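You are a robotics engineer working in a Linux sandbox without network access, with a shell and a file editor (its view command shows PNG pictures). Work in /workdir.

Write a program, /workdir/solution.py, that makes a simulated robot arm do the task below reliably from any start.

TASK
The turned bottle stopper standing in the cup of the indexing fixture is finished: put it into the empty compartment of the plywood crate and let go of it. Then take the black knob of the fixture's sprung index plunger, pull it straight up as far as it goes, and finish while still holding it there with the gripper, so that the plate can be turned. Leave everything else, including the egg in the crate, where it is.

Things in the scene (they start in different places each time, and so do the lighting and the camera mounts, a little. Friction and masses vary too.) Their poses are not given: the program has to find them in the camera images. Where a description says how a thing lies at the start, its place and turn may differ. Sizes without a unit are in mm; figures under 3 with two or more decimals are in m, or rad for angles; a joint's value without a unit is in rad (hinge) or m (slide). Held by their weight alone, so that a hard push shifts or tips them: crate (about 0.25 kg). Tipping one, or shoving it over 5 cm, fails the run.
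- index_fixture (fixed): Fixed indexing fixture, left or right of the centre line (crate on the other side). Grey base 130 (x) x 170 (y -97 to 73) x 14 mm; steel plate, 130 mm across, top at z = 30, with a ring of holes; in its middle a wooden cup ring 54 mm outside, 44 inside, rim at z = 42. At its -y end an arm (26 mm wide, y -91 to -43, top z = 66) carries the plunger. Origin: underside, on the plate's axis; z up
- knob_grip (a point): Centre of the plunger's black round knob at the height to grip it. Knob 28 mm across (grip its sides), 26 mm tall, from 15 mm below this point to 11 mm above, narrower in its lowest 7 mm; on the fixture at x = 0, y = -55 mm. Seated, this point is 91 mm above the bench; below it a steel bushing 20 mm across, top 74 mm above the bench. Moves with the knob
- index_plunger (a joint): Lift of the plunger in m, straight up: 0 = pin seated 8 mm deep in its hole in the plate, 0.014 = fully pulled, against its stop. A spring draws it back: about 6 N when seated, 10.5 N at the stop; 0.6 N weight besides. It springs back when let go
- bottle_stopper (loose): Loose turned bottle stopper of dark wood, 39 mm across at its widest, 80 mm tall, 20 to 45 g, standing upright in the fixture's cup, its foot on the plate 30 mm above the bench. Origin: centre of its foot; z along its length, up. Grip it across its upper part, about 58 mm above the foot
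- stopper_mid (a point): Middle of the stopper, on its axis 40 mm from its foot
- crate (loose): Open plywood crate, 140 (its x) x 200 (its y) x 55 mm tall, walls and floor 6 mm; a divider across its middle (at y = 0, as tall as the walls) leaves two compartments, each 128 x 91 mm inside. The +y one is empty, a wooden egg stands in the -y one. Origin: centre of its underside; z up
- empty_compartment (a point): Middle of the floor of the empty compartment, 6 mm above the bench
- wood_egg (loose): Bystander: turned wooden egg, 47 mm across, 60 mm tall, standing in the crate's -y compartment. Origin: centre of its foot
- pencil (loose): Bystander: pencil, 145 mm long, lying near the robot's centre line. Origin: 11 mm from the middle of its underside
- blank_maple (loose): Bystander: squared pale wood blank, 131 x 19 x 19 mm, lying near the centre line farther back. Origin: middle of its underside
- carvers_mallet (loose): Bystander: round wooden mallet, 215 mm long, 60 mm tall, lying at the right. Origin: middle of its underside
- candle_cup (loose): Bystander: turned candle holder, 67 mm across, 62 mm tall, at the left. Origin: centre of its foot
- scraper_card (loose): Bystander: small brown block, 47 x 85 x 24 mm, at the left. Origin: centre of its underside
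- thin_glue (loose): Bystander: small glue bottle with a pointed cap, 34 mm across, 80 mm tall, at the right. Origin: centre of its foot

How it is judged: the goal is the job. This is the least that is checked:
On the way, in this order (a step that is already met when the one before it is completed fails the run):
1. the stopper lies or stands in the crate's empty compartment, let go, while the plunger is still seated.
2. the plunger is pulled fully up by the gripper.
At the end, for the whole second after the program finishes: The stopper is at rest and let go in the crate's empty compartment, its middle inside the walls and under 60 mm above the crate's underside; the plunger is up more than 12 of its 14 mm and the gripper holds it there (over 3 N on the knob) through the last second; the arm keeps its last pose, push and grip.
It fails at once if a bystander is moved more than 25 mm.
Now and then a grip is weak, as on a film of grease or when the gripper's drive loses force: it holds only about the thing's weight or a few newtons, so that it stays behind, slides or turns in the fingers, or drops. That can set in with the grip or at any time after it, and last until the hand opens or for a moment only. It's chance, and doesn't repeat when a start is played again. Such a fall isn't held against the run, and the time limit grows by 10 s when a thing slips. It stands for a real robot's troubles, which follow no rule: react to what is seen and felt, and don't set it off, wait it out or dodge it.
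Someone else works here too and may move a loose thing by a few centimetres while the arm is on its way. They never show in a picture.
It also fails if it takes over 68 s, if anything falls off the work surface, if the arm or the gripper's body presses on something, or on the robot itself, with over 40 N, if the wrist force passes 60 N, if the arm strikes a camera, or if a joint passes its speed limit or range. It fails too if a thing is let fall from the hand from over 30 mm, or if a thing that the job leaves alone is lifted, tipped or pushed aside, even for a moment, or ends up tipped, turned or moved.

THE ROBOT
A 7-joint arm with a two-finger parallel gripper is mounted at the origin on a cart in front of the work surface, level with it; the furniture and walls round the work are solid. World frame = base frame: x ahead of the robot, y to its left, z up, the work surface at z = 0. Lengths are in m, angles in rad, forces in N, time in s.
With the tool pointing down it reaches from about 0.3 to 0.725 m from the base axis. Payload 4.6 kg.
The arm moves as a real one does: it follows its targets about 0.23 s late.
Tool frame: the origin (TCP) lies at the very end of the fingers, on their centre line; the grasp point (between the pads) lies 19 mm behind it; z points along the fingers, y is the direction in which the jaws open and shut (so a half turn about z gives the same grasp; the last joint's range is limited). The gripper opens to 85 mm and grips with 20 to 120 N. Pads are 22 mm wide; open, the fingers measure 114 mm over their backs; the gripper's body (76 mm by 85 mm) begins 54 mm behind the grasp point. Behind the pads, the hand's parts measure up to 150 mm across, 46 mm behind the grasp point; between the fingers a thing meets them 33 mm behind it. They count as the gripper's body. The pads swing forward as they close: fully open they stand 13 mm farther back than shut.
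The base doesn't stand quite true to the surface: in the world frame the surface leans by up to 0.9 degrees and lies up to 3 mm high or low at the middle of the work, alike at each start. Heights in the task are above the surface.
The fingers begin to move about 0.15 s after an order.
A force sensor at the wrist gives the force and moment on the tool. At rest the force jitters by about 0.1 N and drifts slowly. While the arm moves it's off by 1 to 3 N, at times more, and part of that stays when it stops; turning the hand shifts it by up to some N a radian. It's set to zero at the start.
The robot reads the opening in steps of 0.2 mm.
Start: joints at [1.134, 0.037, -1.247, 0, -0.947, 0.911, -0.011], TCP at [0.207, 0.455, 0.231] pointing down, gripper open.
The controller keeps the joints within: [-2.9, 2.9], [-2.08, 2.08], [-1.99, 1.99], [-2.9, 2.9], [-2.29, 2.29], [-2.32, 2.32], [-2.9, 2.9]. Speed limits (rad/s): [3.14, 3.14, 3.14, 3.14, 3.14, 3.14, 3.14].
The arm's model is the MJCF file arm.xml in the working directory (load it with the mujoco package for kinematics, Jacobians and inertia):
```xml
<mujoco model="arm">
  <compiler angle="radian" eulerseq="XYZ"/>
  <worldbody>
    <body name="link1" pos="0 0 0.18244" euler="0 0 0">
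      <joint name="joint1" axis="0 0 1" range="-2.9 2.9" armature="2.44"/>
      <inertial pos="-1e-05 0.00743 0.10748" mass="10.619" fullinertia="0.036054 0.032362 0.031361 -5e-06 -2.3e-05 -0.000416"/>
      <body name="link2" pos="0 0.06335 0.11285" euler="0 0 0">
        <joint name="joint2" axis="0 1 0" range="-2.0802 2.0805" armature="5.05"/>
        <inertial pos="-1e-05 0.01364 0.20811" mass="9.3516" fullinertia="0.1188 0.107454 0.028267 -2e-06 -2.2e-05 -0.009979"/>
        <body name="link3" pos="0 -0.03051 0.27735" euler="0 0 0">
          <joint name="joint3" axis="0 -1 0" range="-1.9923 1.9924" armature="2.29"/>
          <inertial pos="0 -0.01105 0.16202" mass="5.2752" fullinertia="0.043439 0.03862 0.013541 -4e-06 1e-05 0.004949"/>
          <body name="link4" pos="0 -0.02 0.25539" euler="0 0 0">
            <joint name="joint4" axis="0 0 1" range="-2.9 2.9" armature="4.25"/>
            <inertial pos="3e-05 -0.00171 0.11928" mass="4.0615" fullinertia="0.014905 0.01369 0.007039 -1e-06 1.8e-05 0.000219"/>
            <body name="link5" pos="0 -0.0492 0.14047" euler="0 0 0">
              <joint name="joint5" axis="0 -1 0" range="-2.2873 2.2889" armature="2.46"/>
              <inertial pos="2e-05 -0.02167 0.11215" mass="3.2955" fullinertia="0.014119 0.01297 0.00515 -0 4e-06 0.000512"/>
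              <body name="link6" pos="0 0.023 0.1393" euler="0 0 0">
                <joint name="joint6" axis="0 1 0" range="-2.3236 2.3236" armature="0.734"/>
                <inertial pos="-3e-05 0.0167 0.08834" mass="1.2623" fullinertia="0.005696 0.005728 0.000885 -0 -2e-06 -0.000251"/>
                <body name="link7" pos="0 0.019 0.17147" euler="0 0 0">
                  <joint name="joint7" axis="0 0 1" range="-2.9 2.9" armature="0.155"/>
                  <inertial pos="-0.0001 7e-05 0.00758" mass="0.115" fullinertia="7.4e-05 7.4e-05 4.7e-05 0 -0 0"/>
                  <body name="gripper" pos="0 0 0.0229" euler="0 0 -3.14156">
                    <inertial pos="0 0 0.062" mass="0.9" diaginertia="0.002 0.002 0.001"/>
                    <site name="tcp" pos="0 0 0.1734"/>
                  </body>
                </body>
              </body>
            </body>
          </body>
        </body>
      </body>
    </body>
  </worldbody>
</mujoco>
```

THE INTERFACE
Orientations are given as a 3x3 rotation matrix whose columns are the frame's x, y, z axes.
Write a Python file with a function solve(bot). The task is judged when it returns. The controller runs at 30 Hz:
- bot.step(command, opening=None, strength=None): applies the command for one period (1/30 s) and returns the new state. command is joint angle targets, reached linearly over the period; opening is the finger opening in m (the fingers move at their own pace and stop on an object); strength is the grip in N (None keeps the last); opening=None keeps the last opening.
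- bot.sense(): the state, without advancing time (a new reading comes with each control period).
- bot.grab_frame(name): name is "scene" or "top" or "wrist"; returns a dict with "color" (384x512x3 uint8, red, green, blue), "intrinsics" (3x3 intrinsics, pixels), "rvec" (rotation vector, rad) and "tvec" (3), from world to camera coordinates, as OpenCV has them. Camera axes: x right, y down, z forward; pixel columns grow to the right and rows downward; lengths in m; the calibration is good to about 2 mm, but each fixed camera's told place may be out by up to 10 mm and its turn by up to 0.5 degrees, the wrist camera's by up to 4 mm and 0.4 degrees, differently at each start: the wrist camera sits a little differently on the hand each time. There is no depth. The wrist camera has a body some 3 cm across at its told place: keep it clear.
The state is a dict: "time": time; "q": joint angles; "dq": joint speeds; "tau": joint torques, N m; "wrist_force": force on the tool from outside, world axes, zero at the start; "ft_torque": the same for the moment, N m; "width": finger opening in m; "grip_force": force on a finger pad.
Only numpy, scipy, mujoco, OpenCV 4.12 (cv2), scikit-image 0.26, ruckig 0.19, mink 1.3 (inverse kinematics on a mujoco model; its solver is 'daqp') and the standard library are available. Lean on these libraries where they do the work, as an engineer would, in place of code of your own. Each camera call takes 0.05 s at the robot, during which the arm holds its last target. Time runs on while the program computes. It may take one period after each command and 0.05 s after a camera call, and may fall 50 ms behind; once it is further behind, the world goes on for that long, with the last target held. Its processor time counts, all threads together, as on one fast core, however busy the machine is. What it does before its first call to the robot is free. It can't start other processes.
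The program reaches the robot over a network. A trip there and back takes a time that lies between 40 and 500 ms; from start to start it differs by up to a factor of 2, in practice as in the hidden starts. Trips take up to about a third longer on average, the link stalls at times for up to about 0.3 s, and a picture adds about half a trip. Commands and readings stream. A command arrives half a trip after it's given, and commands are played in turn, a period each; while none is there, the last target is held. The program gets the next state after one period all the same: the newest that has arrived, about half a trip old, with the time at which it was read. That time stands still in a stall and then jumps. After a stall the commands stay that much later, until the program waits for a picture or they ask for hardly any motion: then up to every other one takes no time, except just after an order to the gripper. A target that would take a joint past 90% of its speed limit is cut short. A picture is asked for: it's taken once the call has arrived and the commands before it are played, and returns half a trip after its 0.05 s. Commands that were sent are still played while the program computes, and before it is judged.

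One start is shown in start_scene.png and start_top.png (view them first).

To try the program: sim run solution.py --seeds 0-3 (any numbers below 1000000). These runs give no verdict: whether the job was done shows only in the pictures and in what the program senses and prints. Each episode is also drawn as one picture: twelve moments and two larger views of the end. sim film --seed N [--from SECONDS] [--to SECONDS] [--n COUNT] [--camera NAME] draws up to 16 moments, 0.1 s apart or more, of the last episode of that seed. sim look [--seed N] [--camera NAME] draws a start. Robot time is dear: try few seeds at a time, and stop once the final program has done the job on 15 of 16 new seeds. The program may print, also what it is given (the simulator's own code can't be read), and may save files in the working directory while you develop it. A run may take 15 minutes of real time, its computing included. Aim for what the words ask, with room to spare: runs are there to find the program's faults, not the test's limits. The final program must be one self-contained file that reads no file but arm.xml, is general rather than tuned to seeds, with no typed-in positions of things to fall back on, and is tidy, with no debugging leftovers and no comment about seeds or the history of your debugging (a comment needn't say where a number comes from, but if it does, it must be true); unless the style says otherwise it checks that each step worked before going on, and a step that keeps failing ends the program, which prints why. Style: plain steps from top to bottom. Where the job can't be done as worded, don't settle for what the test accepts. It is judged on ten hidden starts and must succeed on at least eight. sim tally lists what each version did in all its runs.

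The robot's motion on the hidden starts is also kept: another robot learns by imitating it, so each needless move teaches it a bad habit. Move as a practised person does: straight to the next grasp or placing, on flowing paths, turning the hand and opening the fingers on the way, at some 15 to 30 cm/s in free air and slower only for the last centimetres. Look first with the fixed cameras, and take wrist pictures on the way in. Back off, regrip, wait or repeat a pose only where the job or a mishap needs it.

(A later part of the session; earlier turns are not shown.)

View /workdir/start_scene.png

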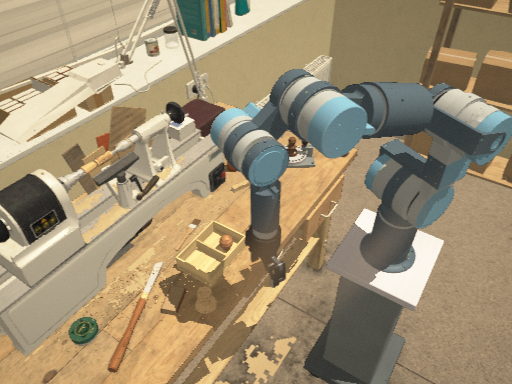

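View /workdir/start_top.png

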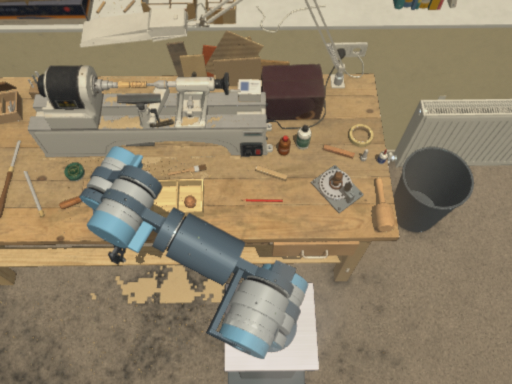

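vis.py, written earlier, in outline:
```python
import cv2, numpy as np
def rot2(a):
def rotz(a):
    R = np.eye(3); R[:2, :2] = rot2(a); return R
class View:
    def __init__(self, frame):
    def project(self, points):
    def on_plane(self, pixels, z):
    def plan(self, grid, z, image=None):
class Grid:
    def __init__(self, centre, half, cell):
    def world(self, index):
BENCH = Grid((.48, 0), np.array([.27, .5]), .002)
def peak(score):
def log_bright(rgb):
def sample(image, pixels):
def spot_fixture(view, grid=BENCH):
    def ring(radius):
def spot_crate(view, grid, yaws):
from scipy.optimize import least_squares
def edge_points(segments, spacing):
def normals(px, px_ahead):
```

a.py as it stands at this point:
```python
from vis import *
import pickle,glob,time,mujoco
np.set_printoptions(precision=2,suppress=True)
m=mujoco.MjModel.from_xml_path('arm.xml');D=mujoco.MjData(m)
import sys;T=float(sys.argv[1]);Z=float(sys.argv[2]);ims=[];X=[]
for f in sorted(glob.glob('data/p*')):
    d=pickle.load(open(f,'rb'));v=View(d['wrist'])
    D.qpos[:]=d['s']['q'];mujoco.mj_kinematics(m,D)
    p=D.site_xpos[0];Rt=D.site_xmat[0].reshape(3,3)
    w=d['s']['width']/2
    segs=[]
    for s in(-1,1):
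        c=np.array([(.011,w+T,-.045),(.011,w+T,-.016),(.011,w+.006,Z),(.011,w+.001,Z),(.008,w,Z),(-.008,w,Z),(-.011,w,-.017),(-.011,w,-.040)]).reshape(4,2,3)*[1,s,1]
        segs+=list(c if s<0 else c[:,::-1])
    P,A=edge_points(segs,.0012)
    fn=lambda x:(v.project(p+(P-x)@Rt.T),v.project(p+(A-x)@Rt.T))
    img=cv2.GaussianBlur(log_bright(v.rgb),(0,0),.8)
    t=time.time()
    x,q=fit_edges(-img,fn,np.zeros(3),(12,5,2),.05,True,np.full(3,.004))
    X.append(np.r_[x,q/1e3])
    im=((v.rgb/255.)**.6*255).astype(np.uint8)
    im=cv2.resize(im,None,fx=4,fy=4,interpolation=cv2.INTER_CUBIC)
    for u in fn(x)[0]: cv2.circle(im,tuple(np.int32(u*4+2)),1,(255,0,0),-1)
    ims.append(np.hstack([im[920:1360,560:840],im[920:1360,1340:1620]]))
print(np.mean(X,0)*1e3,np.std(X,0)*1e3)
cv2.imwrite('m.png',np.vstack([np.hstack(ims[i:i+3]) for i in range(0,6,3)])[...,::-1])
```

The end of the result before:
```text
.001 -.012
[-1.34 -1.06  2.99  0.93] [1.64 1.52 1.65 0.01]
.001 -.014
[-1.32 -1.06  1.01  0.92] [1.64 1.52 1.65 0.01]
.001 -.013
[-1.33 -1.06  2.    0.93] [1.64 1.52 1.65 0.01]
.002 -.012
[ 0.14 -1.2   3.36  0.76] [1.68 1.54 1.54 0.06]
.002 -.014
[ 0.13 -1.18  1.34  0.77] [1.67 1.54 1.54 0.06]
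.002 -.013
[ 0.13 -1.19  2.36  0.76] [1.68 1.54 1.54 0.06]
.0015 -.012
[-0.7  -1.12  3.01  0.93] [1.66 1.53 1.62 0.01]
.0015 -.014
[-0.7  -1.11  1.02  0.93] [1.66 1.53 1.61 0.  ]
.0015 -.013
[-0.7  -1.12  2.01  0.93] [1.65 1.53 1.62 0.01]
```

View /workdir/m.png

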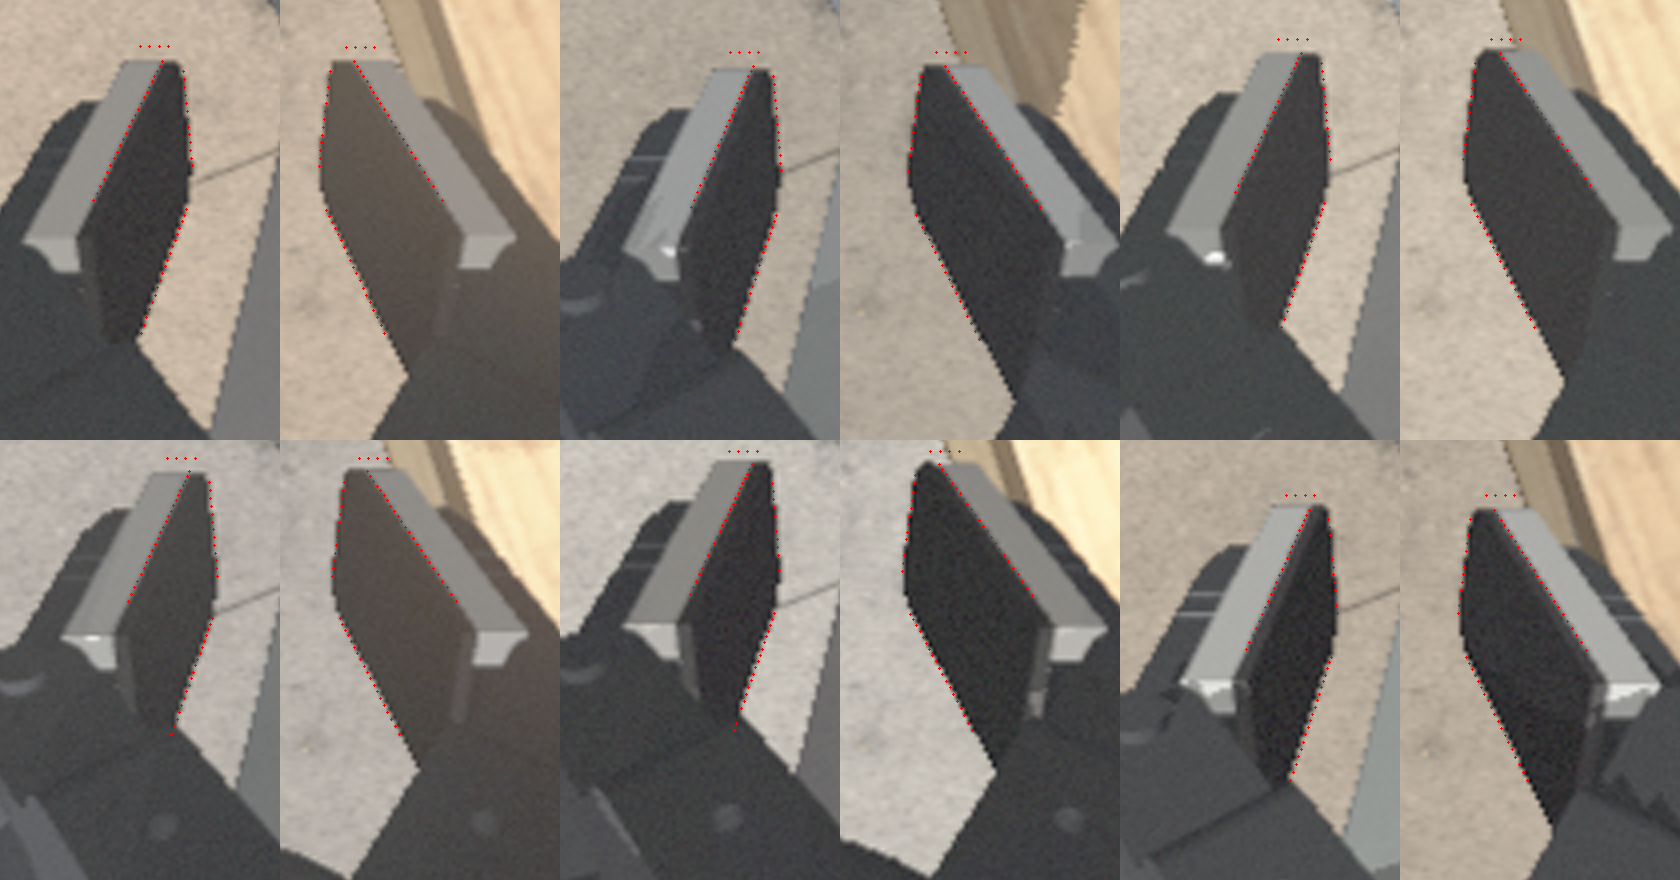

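```bash
cd /workdir; sed -i 's/log_bright(v.rgb),(0,0),.8)/v.rgb[...,1].astype(np.float32),(0,0),.8)/; s/(12,5,2),.05/(12,5,2),4/; s/(.011,w+.006,Z),(.011,w+.001,Z)/(.011,w+.006,Z2),(.011,w+.001,Z2)/; s/Z=float(sys.argv\[2\])/Z=-.013;Z2=float(sys.argv[2])/' a.py
for T in .001 .0015 .00125; do for Z in -.014 -.015 -.016; do echo $T $Z; python a.py $T $Z; done; done
```

```text
.001 -.014
[-1.39 -1.08  1.83  0.93] [1.64 1.52 1.65 0.01]
.001 -.015
[-1.37 -1.08  1.94  0.93] [1.64 1.52 1.64 0.01]
.001 -.016
[-1.34 -1.08  2.07  0.96] [1.64 1.52 1.63 0.02]
.0015 -.014
[-0.77 -1.13  1.9   0.93] [1.64 1.53 1.62 0.01]
.0015 -.015
[-0.75 -1.13  2.04  0.96] [1.65 1.53 1.6  0.02]
.0015 -.016
[-0.77 -1.13  1.86  0.99] [1.65 1.53 1.65 0.01]
.00125 -.014
[-1.07 -1.11  1.87  0.93] [1.64 1.53 1.64 0.01]
.00125 -.015
[-1.06 -1.11  1.99  0.94] [1.64 1.53 1.64 0.01]
.00125 -.016
[-1.05 -1.11  2.02  0.98] [1.64 1.53 1.64 0.02]
```

```bash
cd /workdir; cat > mot.py <<'E'
import mujoco, mink, ruckig
from scipy.interpolate import BSpline
DT = 1 / 30
class Arm:
    def __init__(self, bot):
        self.bot = bot
        self.model = mujoco.MjModel.from_xml_path("arm.xml")
        self.data = mujoco.MjData(self.model)
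        self.config = mink.Configuration(self.model)
        self.reach = mink.FrameTask("tcp", "site", position_cost=1., orientation_cost=.3)
        self.posture = mink.PostureTask(self.model, cost=np.array([0, 1, 1, 10, 1, 1, 0]) * 1e-3)
        self.limits = [mink.ConfigurationLimit(self.model)]
        self.state = bot.sense()
        self.config.update(self.state["q"])
        self.posture.set_target(self.state["q"])
        p, R = self.tool()
        self.pose = np.r_[p, np.arctan2(R[1, 0], R[0, 0])]
    def tool(self):
        self.data.qpos[:] = self.state["q"]
        mujoco.mj_kinematics(self.model, self.data)
        return self.data.site_xpos[0].copy(), self.data.site_xmat[0].reshape(3, 3).copy()
    def step(self, pose, opening=None, strength=None):
        self.pose = np.array(pose, float)
        R = rotz(pose[3]) @ np.diag([1., -1, -1])
        self.reach.set_target(mink.SE3.from_rotation_and_translation(mink.SO3.from_matrix(R), self.pose[:3]))
        for _ in range(2):
            self.config.integrate_inplace(mink.solve_ik(self.config, [self.reach, self.posture], DT, "daqp", limits=self.limits), DT)
        self.state = self.bot.step(self.config.q, opening, strength)
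    def move(self, *points, speed=.28):
        points = np.vstack([self.pose, *points])
        k = min(3, len(points) - 1)
        curve = BSpline(np.r_[[0] * k, np.linspace(0, 1, len(points) - k + 1), [1] * k], points, k)(np.linspace(0, 1, 200))
        along = np.r_[0, np.cumsum(np.linalg.norm(np.diff(curve, axis=0) * [1, 1, 1, .15], axis=1))]
        ask, timing = ruckig.InputParameter(1), ruckig.Trajectory(1)
        ask.target_position = [along[-1]]
        ask.max_velocity, ask.max_acceleration, ask.max_jerk = [speed], [.8], [5.]
        ruckig.Ruckig(1).calculate(ask, timing)
        n = int(np.ceil(timing.duration / DT))
        for t in np.arange(1, n + 1) / n * timing.duration:
            s = timing.at_time(t)[0][0]
            self.step([np.interp(s, along, c) for c in curve.T])
E
cat > ex.py <<'E'
import pickle,time
def solve(bot):
    arm=Arm(bot); L=[];F=[]
    st=bot.step
    class B:
        def step(s,q,o=None,f=None):
            r=st(q,o,f);L.append((q.copy(),r));return r
    arm.bot=B()
    def pic(n):
        f=bot.grab_frame(n);F.append((n,f,bot.sense()));return View(f)
    pic('wrist');v=pic('top')
    _,xy,yaw=spot_fixture(v);_,c,cy=spot_crate(v,Grid((.5, 0), np.array([.2, .42]), .004),np.radians(np.arange(-90,90,5)))
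    g=np.r_[xy,.16,yaw+np.pi/2]
    arm.move((arm.pose+g)/2+[.08,0,.02,0],g);pic('wrist')
    for i in range(15):arm.step(arm.pose)
    pic('wrist')
    g2=np.r_[c+rot2(cy)@[0,.0485],.15,cy+np.pi/2]
    arm.step(arm.pose,.035)
    arm.move(g2);pic('wrist')
    for i in range(15):arm.step(arm.pose)
    pic('wrist')
    pickle.dump((L,F,(xy,yaw,c,cy)),open(f'data/e{xy[0]:.3f}.pkl','wb'))
E
cat vis.py mot.py ex.py > explore.py; sim run explore.py --seeds 0-3
cat > a.py <<'E'
from vis import *
import pickle,glob
rows=[]
for f in sorted(glob.glob('data/e*')):
    L,F,g=pickle.load(open(f,'rb'));print(f,g,[round(x[2]['time'],2) for x in F])
    rows.append(np.hstack([F[i][1]['color'] for i in (2,3,5)]))
cv2.imwrite('m.png',np.vstack(rows)[...,::-1])
E
python a.py
```

View /workdir/m.png

```text
seed 0: ran (7.51 s, 0.07 s of it while the program computed)
  peaks (forces smoothed over 0.04 s; joint_speed as a share of its limit): {'wrist_N': 0.68, 'joint_speed': 0.35}
seed 1: ran (9.04 s, 0.07 s of it while the program computed)
  peaks (forces smoothed over 0.04 s; joint_speed as a share of its limit): {'wrist_N': 0.65, 'joint_speed': 0.3}
seed 2: ran (7.19 s, 0.07 s of it while the program computed)
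  peaks (forces smoothed over 0.04 s; joint_speed as a share of its limit): {'wrist_N': 0.67, 'joint_speed': 0.2}
seed 3: ran (6.92 s, 0.07 s of it while the program computed)
  peaks (forces smoothed over 0.04 s; joint_speed as a share of its limit): {'wrist_N': 0.65, 'joint_speed': 0.29}
seed 0 drawn, picture: /workdir/pics/film_24_0.png
seed 1 drawn, picture: /workdir/pics/film_24_1.png
seed 2 drawn, picture: /workdir/pics/film_24_2.png
seed 3 drawn, picture: /workdir/pics/film_24_3.png
4 run
data/e0.442.pkl (array([0.442, 0.114]), np.float64(0.05235987755982989), array([ 0.464, -0.116]), np.float64(0.17453292519943295)) [0.16, 0.36, 2.72, 3.42, 4.88, 5.58]
data/e0.470.pkl (array([0.47 , 0.208]), np.float64(-0.6806784082777885), array([ 0.528, -0.216]), np.float64(0.17453292519943295)) [0.15, 0.38, 2.56, 3.26, 5.46, 6.16]
data/e0.488.pkl (array([0.488, 0.246]), np.float64(-0.5759586531581288), array([ 0.5  , -0.148]), np.float64(-0.4363323129985824)) [0.22, 0.38, 2.48, 3.14, 5.18, 5.86]
data/e0.552.pkl (array([ 0.552, -0.184]), np.float64(0.4188790204786391), array([0.472, 0.208]), np.float64(-0.08726646259971647)) [0.14, 0.37, 3.87, 4.58, 6.97, 7.7]
```

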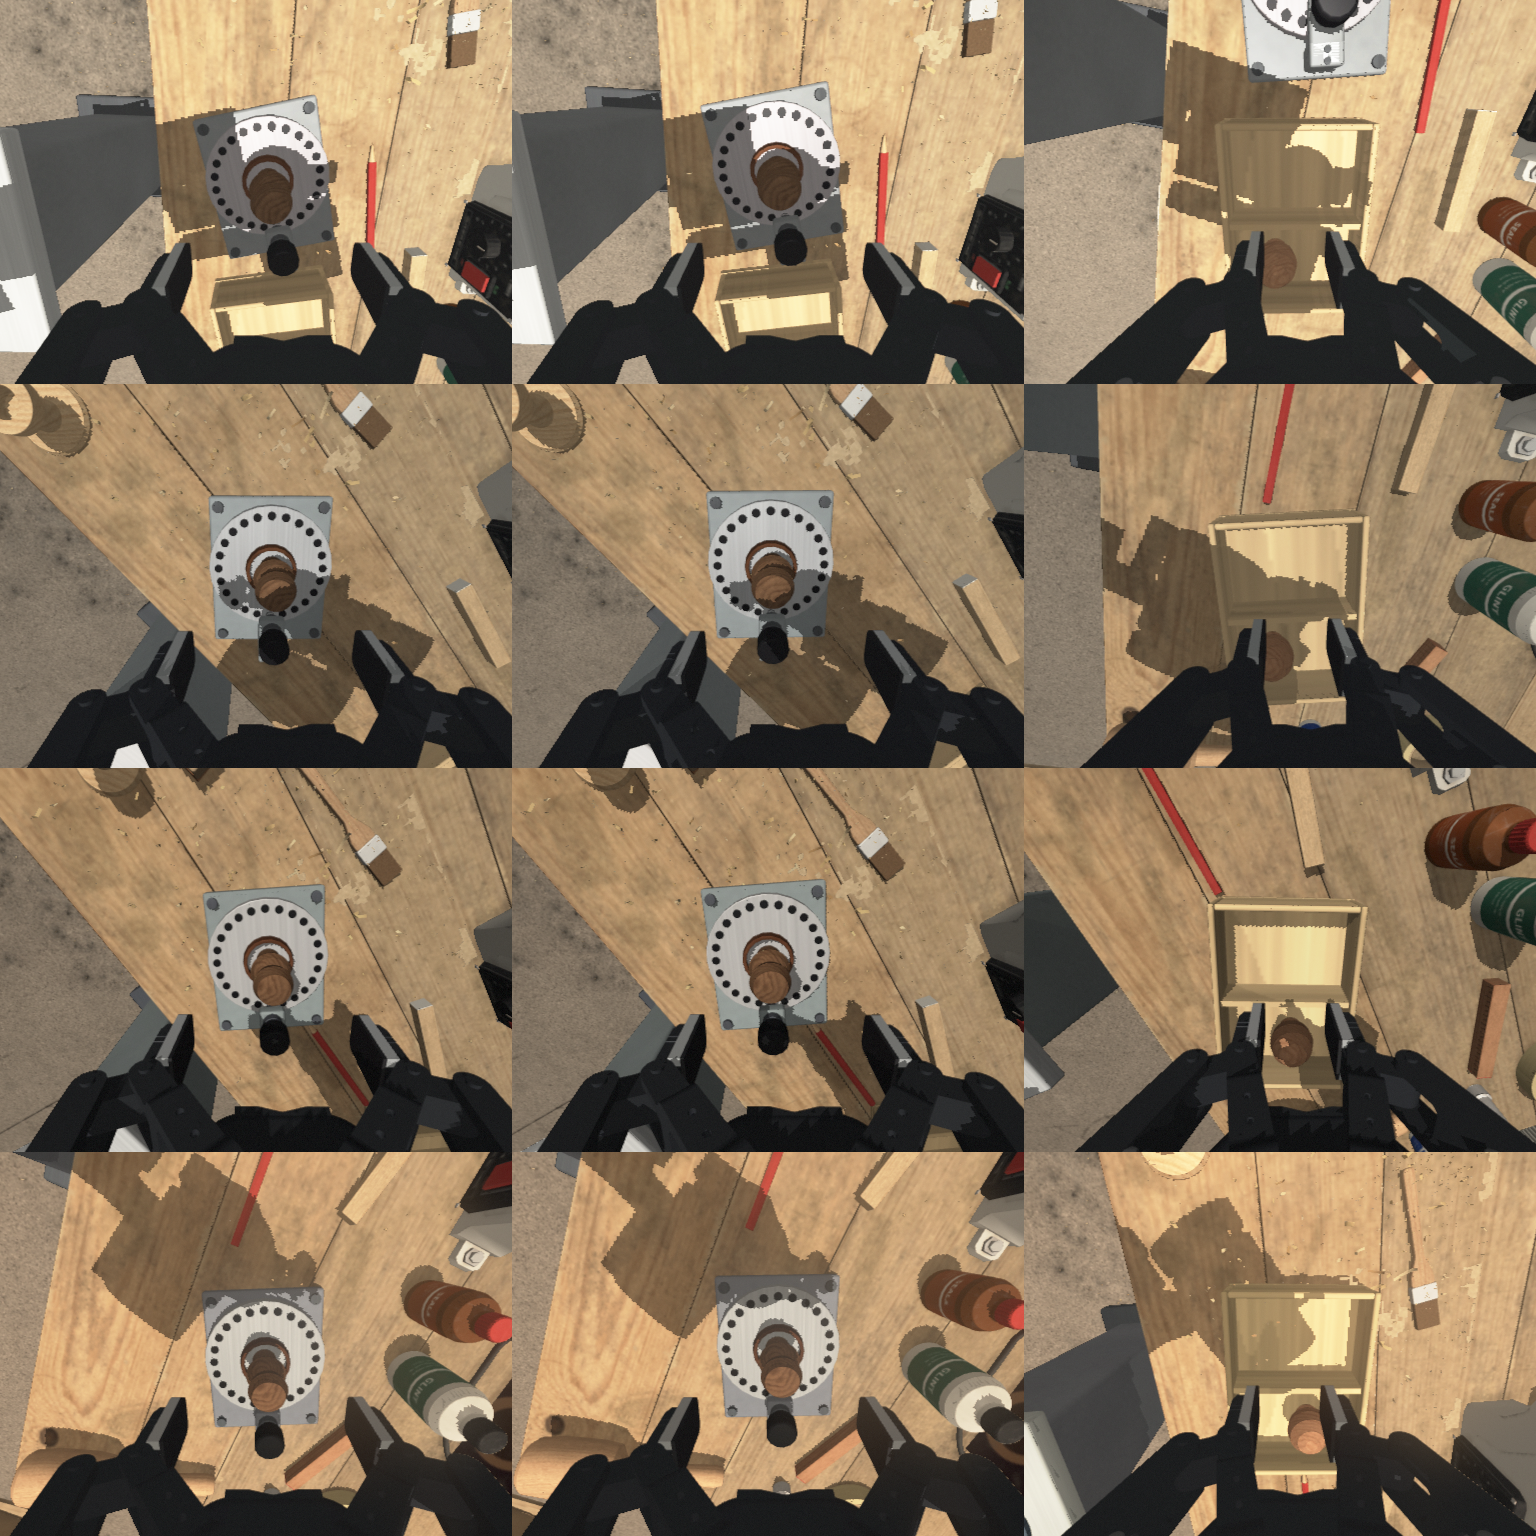

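```bash
cd /workdir; cat >> vis.py <<'E'

def place(local, pose):
    return np.asarray(local) @ rotz(pose[3]).T + pose[:3]

def circle(radius, n, z, centre=(0, 0)):
    a = np.arange(n) * 2 * np.pi / n
    return np.c_[centre[0] + radius * np.cos(a), centre[1] + radius * np.sin(a), np.full(n, z)]

def fit_fixture(view, guess):
    _, xy, _ = spot_fixture(view, Grid(guess, np.array([.11, .11]), .002))
    shade = log_bright(view.rgb)
    dark = cv2.morphologyEx(shade, cv2.MORPH_BLACKHAT, cv2.getStructuringElement(cv2.MORPH_ELLIPSE, (15, 15)))
    _, _, stats, centres = cv2.connectedComponentsWithStats((dark > .35).astype(np.uint8))
    w, h, area = stats[:, 2:].T
    holes = centres[(area > 15) & (area < 130) & (area > .6 * w * h) & (abs(w - h) < 4)]
    z = (view.on_plane(holes, .030)[:, :2] - xy) @ [1, 1j]
    on_ring = abs(abs(z) - .055) < .006
    holes, z = holes[on_ring], z[on_ring]
    if len(holes) < 8:
        return None
    ring = circle(.055, 24, .030)
    def miss(pose):
        d = view.project(place(ring, pose))[None] - holes[:, None]
        return d[np.arange(len(d)), np.argmin(np.linalg.norm(d, axis=2), 1)]
    phase = np.angle(np.sum(np.exp(24j * np.angle(z)))) / 24
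    pose = least_squares(lambda p: miss(p).ravel(), np.r_[xy, 0, phase], loss="cauchy", f_scale=.5, x_scale=[1, 1, 1, 20]).x
    good = np.linalg.norm(miss(pose), axis=1) < 1
    print(len(holes), good.sum(), np.std(miss(pose)[good]).round(2), end=' ')
    if good.sum() < 8:
        return None
    knob = np.vstack([circle(r, 16, z, (0, -.055)) for r in (.006, .012) for z in (.086, .100)])
    turns = [pose + [0, 0, 0, k * np.pi / 12] for k in range(-12, 12)]
    bright = sample(shade, np.array([view.project(place(knob, p)) for p in turns])).mean(1)
    print(np.sort(bright)[:3], end=' ')
    return turns[np.argmin(bright)]
E
cat > a.py <<'E'
from vis import *
import pickle,glob,time
import matplotlib
E
cat > a.py <<'E'
from vis import *
import pickle,glob,time
np.set_printoptions(precision=4,suppress=True)
rows=[]
for f in sorted(glob.glob('data/e*')):
    L,F,g=pickle.load(open(f,'rb'))
    for i in (2,3):
        v=View(F[i][1]);t=time.time();p=fit_fixture(v,g[0]);print(p,time.time()-t)
    im=cv2.resize(((v.rgb/255.)**.6*255).astype(np.uint8),None,fx=5,fy=5,interpolation=cv2.INTER_CUBIC)
    for P in (circle(.014,40,.102,(0,-.055)),circle(.014,40,.083,(0,-.055)),circle(.015,40,.11),circle(.027,40,.042),circle(.055,24,.03)):
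        for u in v.project(place(P,p)): cv2.circle(im,tuple(np.int32(u*5+2.5)),1,(255,0,0),-1)
    u=np.int32(v.project(place([0,-.02,.07],p))*5)
    rows.append(im[u[1]-450:u[1]+450,u[0]-250:u[0]+250])
cv2.imwrite('m.png',np.hstack(rows)[...,::-1])
for k in range(0,len(L),5): print(k,round(L[k][1]['time'],3),L[k][0][[0,3,6]],L[k][1]['q'][[0,3,6]],L[k][1]['wrist_force'],L[k][1]['width'])
print(L[115][0]-L[115][1]['q'],L[115][0])
E
python a.py
```

View /workdir/m.png

View /workdir/pics/film_24_1.png

```text
23 23 0.13 [3.6022 4.2275 4.4665] [0.4425 0.1264 0.0012 0.2355] 0.02759528160095215
23 23 0.21 [3.591  4.204  4.3473] [0.4426 0.1264 0.001  0.2348] 0.02597212791442871
21 21 0.12 [3.3572 4.0437 4.1756] [ 0.4653  0.2093  0.0004 -0.671 ] 0.02492237091064453
21 21 0.17 [3.484  4.21   4.2843] [ 0.4655  0.2094  0.0007 -0.6703] 0.02496170997619629
21 21 0.12 [3.2103 3.9732 4.2697] [ 0.4761  0.2404 -0.0014 -0.4993] 0.023897171020507812
21 21 0.11 [3.233  3.9913 4.3556] [ 0.476   0.2408 -0.0011 -0.4984] 0.025549650192260742
20 20 0.14 [3.835  4.6661 4.6788] [ 0.5627 -0.1996 -0.0008  0.4364] 0.024439334869384766
20 20 0.15 [3.8966 4.6943 4.7195] [ 0.5629 -0.1996 -0.001   0.4368] 0.02387714385986328
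0 0.467 [ 1.1337  0.     -0.0113] [ 1.1337  0.0001 -0.0113] [-0.0246  0.2171  0.1968] 0.08547
5 0.642 [ 1.1223  0.     -0.0294] [ 1.1337  0.0001 -0.0113] [-0.0204  0.1147  0.0387] 0.08547
10 0.792 [ 1.0739  0.     -0.1052] [ 1.1319  0.0001 -0.0148] [-0.3861  0.7046 -0.0725] 0.08547
15 0.975 [ 0.9901  0.     -0.2343] [ 1.1093  0.0001 -0.0507] [ 0.1662  0.5471 -0.2172] 0.08547
20 1.133 [ 0.8959  0.     -0.3772] [ 1.0592  0.0001 -0.1286] [-0.827   0.8761 -0.2339] 0.08547
25 1.3 [ 0.797   0.     -0.5255] [ 0.983   0.0001 -0.2449] [-0.2864  0.4846  1.3863] 0.08547
30 1.467 [ 0.6945 -0.     -0.6781] [ 0.8941  0.0001 -0.3796] [ 0.8475  1.3476 -0.8162] 0.08547
35 1.642 [ 0.5896 -0.     -0.8336] [ 0.7933  0.0001 -0.5306] [-0.3394  2.062  -0.4898] 0.08547
40 1.8 [ 0.4842 -0.     -0.9904] [ 0.7022  0.0001 -0.6663] [-0.2608  1.513   1.098 ] 0.08547
45 1.967 [ 0.3797 -0.     -1.1468] [ 0.6007  0.0001 -0.8171] [0.4578 2.1158 0.3727] 0.08547
50 2.142 [ 0.2777  0.     -1.3013] [ 0.4914  0.0001 -0.9799] [ 0.7186  2.6407 -0.2916] 0.08547
55 2.308 [ 0.1795  0.     -1.4528] [ 0.3876  0.0001 -1.1355] [1.8372 1.2701 0.8898] 0.08547
60 2.475 [ 0.086   0.     -1.6001] [ 0.2859  0.0001 -1.2896] [ 1.0656  1.0792 -0.3937] 0.08547
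65 2.633 [-0.0023  0.     -1.7428] [ 0.1927  0.0001 -1.4334] [1.2439 1.5186 0.5933] 0.08547
70 2.8 [-0.0851  0.     -1.8807] [ 0.0988  0.0001 -1.581 ] [0.8419 1.2499 1.064 ] 0.08547
75 2.967 [-0.1626  0.     -2.0137] [ 0.01    0.0001 -1.7241] [0.256  1.7364 0.1316] 0.08547
80 3.133 [-0.2348  0.     -2.1419] [-0.0734  0.0001 -1.8625] [0.2713 1.8506 0.8291] 0.08547
85 3.308 [-0.2954  0.     -2.2532] [-0.1553  0.0001 -2.0027] [ 0.8309  2.8733 -0.414 ] 0.08547
90 3.467 [-0.3263  0.     -2.3114] [-0.2237  0.0001 -2.1234] [1.4157 2.0417 0.2194] 0.08547
95 3.642 [-0.3314  0.     -2.3212] [-0.2839  0.     -2.2321] [ 2.1937  1.5148 -1.3869] 0.08547
100 4.05 [-0.3314  0.     -2.3212] [-0.3288  0.0001 -2.3162] [ 0.9999  2.6401 -0.114 ] 0.08547
105 4.208 [-0.3314  0.     -2.3212] [-0.3304  0.0001 -2.3198] [ 1.3447  2.3208 -0.3453] 0.08547
110 4.375 [-0.3314  0.     -2.3212] [-0.3311  0.0001 -2.3208] [ 1.2235  2.6383 -0.1974] 0.08547
115 4.75 [-0.3285  0.     -2.316 ] [-0.3314  0.0001 -2.3211] [ 1.1335  2.7339 -0.2128] 0.08547
120 4.933 [-0.3011  0.     -2.2684] [-0.3314  0.0001 -2.3211] [ 0.9587  2.3678 -0.2503] 0.075405
125 5.092 [-0.2396  0.     -2.1633] [-0.3237  0.     -2.3058] [1.1402 1.7914 0.3848] 0.0528
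130 5.258 [-0.1617  0.     -2.0335] [-0.2917  0.0001 -2.2508] [ 1.2206  2.3328 -1.2318] 0.03498
135 5.408 [-0.0794  0.     -1.8992] [-0.2403  0.0001 -2.1641] [ 0.6398  1.1759 -1.0238] 0.03498
140 5.592 [ 0.0065  0.     -1.7613] [-0.1602  0.0001 -2.0315] [ 1.5514  2.6801 -0.4464] 0.03498
145 5.767 [ 0.0948  0.     -1.621 ] [-0.0752  0.0001 -1.8931] [ 1.0019  2.2063 -0.3642] 0.03498
150 5.917 [ 0.1842  0.     -1.4796] [ 0.0014  0.0001 -1.77  ] [ 0.2931  2.0937 -0.6893] 0.03498
155 6.092 [ 0.2733  0.     -1.3386] [ 0.0935  0.0001 -1.6234] [ 1.2728  2.0659 -0.0236] 0.03498
160 6.267 [ 0.3607  0.     -1.1992] [ 0.1868  0.0001 -1.4755] [1.1402 1.4773 1.0849] 0.03498
165 6.425 [ 0.4369  0.     -1.0761] [ 0.2709  0.0001 -1.342 ] [2.1985 2.1571 0.4582] 0.03498
170 6.592 [ 0.4767  0.     -1.0112] [ 0.3565  0.0001 -1.2055] [ 0.5918  1.1378 -0.2922] 0.03498
175 6.758 [ 0.4833  0.     -1.0002] [ 0.4256  0.0001 -1.0947] [0.9563 1.3005 0.5157] 0.03498
180 7.142 [ 0.4833  0.     -1.0002] [ 0.4795  0.0001 -1.0065] [0.6622 0.9446 0.1494] 0.03498
185 7.317 [ 0.4833  0.     -1.0002] [ 0.4821  0.0001 -1.0018] [0.5783 0.5302 0.3128] 0.03498
190 7.483 [ 0.4833  0.     -1.0002] [ 0.4829  0.0001 -1.0007] [0.4709 0.8093 0.0971] 0.03498
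[ 0.0029 -0.0029 -0.0032 -0.0001 -0.0014 -0.0016  0.0051] [-0.3285  0.2912 -1.1442  0.     -0.8069  0.8993 -2.316 ]
```

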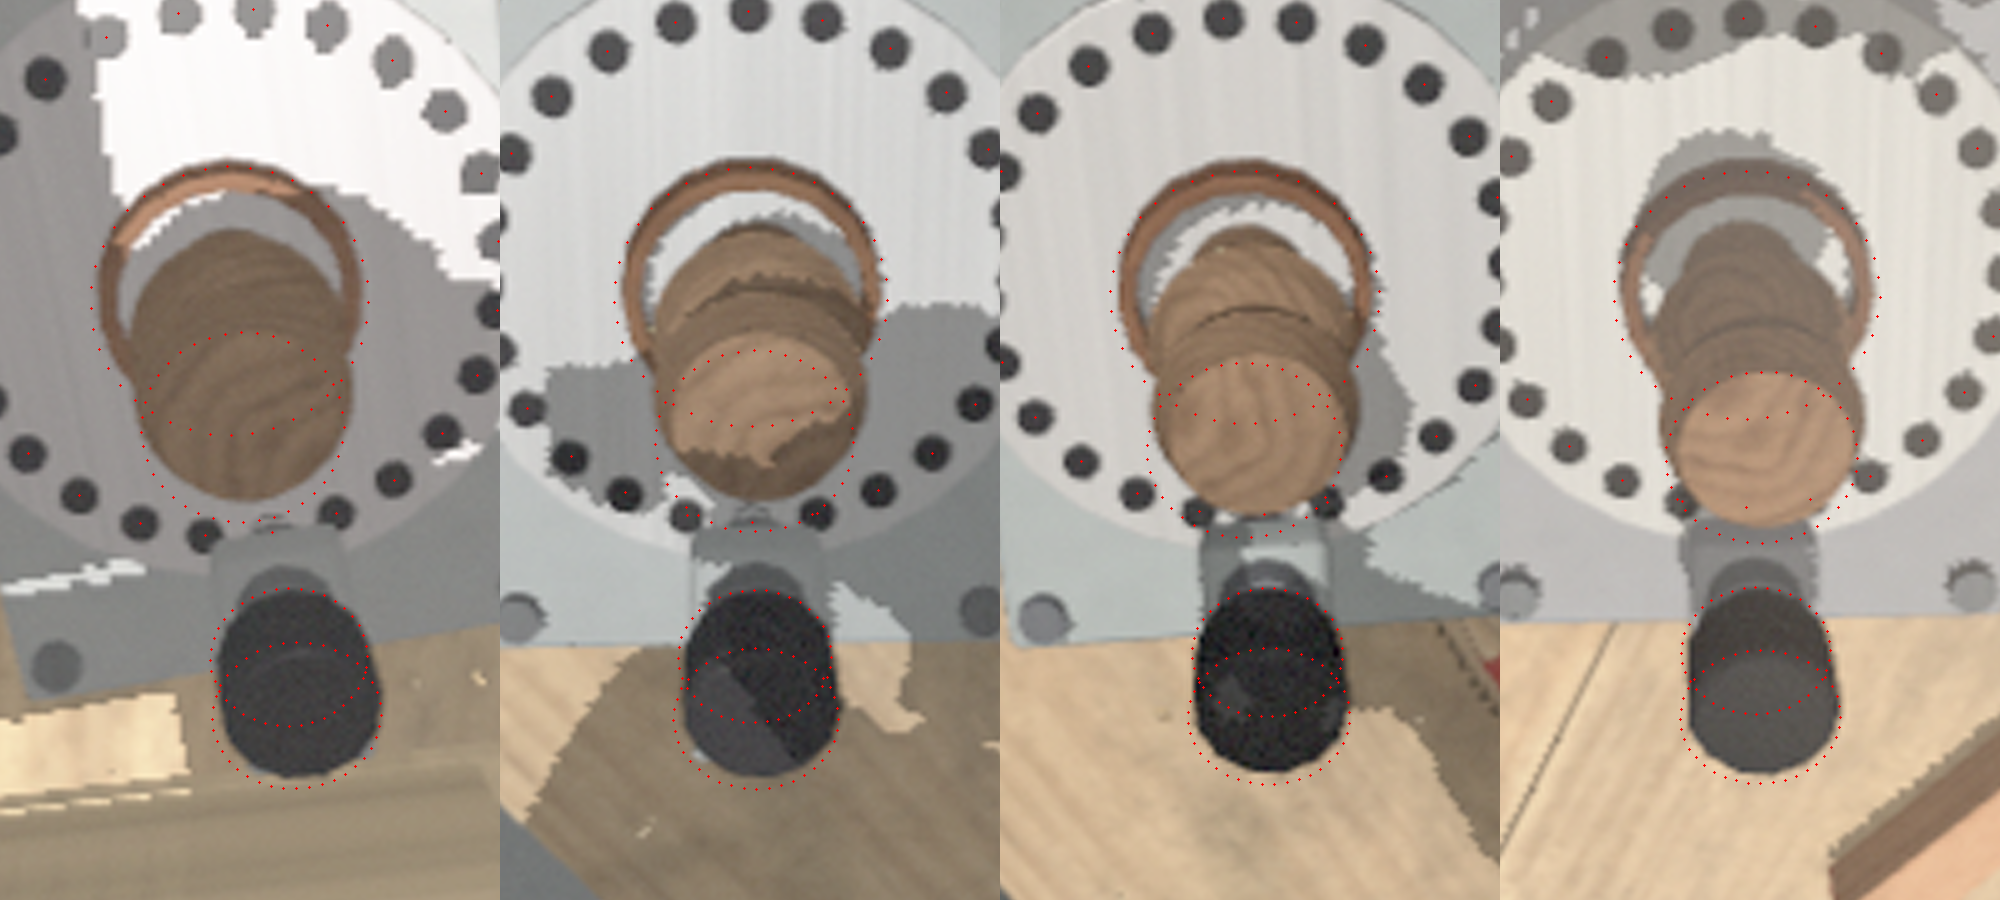

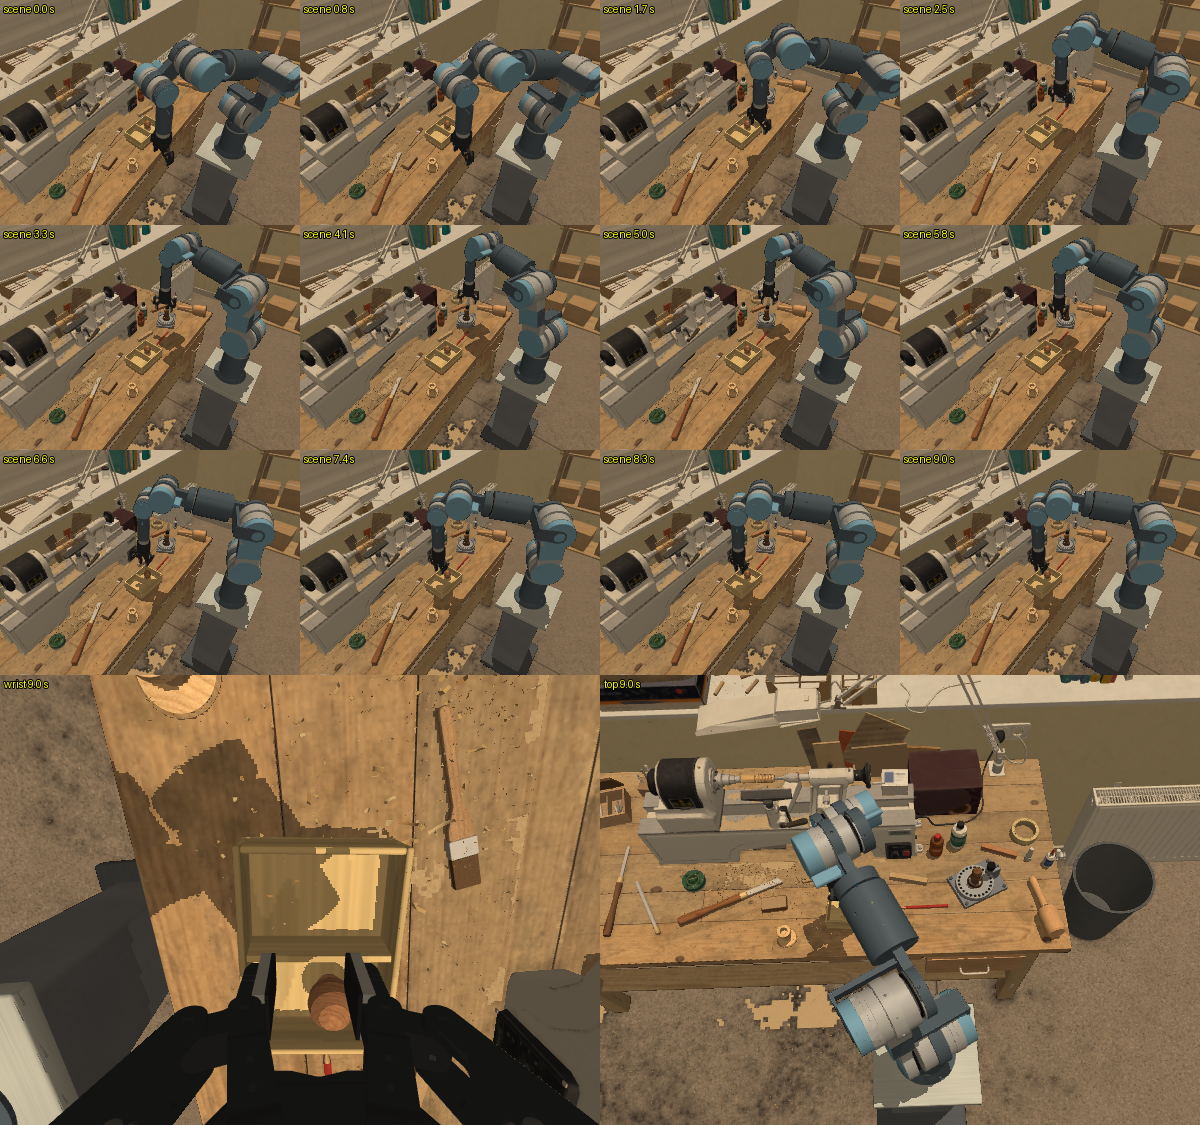

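```bash
cd /workdir; cat > a.py <<'E'
from vis import *
import pickle,glob,time
np.set_printoptions(precision=4,suppress=True)
rows=[];V=[]
for f in sorted(glob.glob('data/e*')):
    L,F,g=pickle.load(open(f,'rb'))
    v=View(F[5][1]);V.append((View(F[3][1]),v,View(F[1][1])))
    im=cv2.resize(v.rgb[100:330,170:390],None,fx=4,fy=4,interpolation=cv2.INTER_CUBIC)
    rows.append(im)
cv2.imwrite('m.png',np.vstack([np.hstack(rows[:2]),np.hstack(rows[2:])])[...,::-1])
print(V[3][0].on_plane([[425,1312-1152],[410,1378-1152]][0:2],0.0))
print(V[3][0].on_plane([[495,1328-1152],[485,1435-1152]],0.12))
E
python a.py
```

View /workdir/m.png

```text
[[ 0.7133 -0.0981  0.    ]
 [ 0.7448 -0.1739  0.    ]]
[[ 0.6839 -0.0921  0.12  ]
 [ 0.7352 -0.1661  0.12  ]]
```

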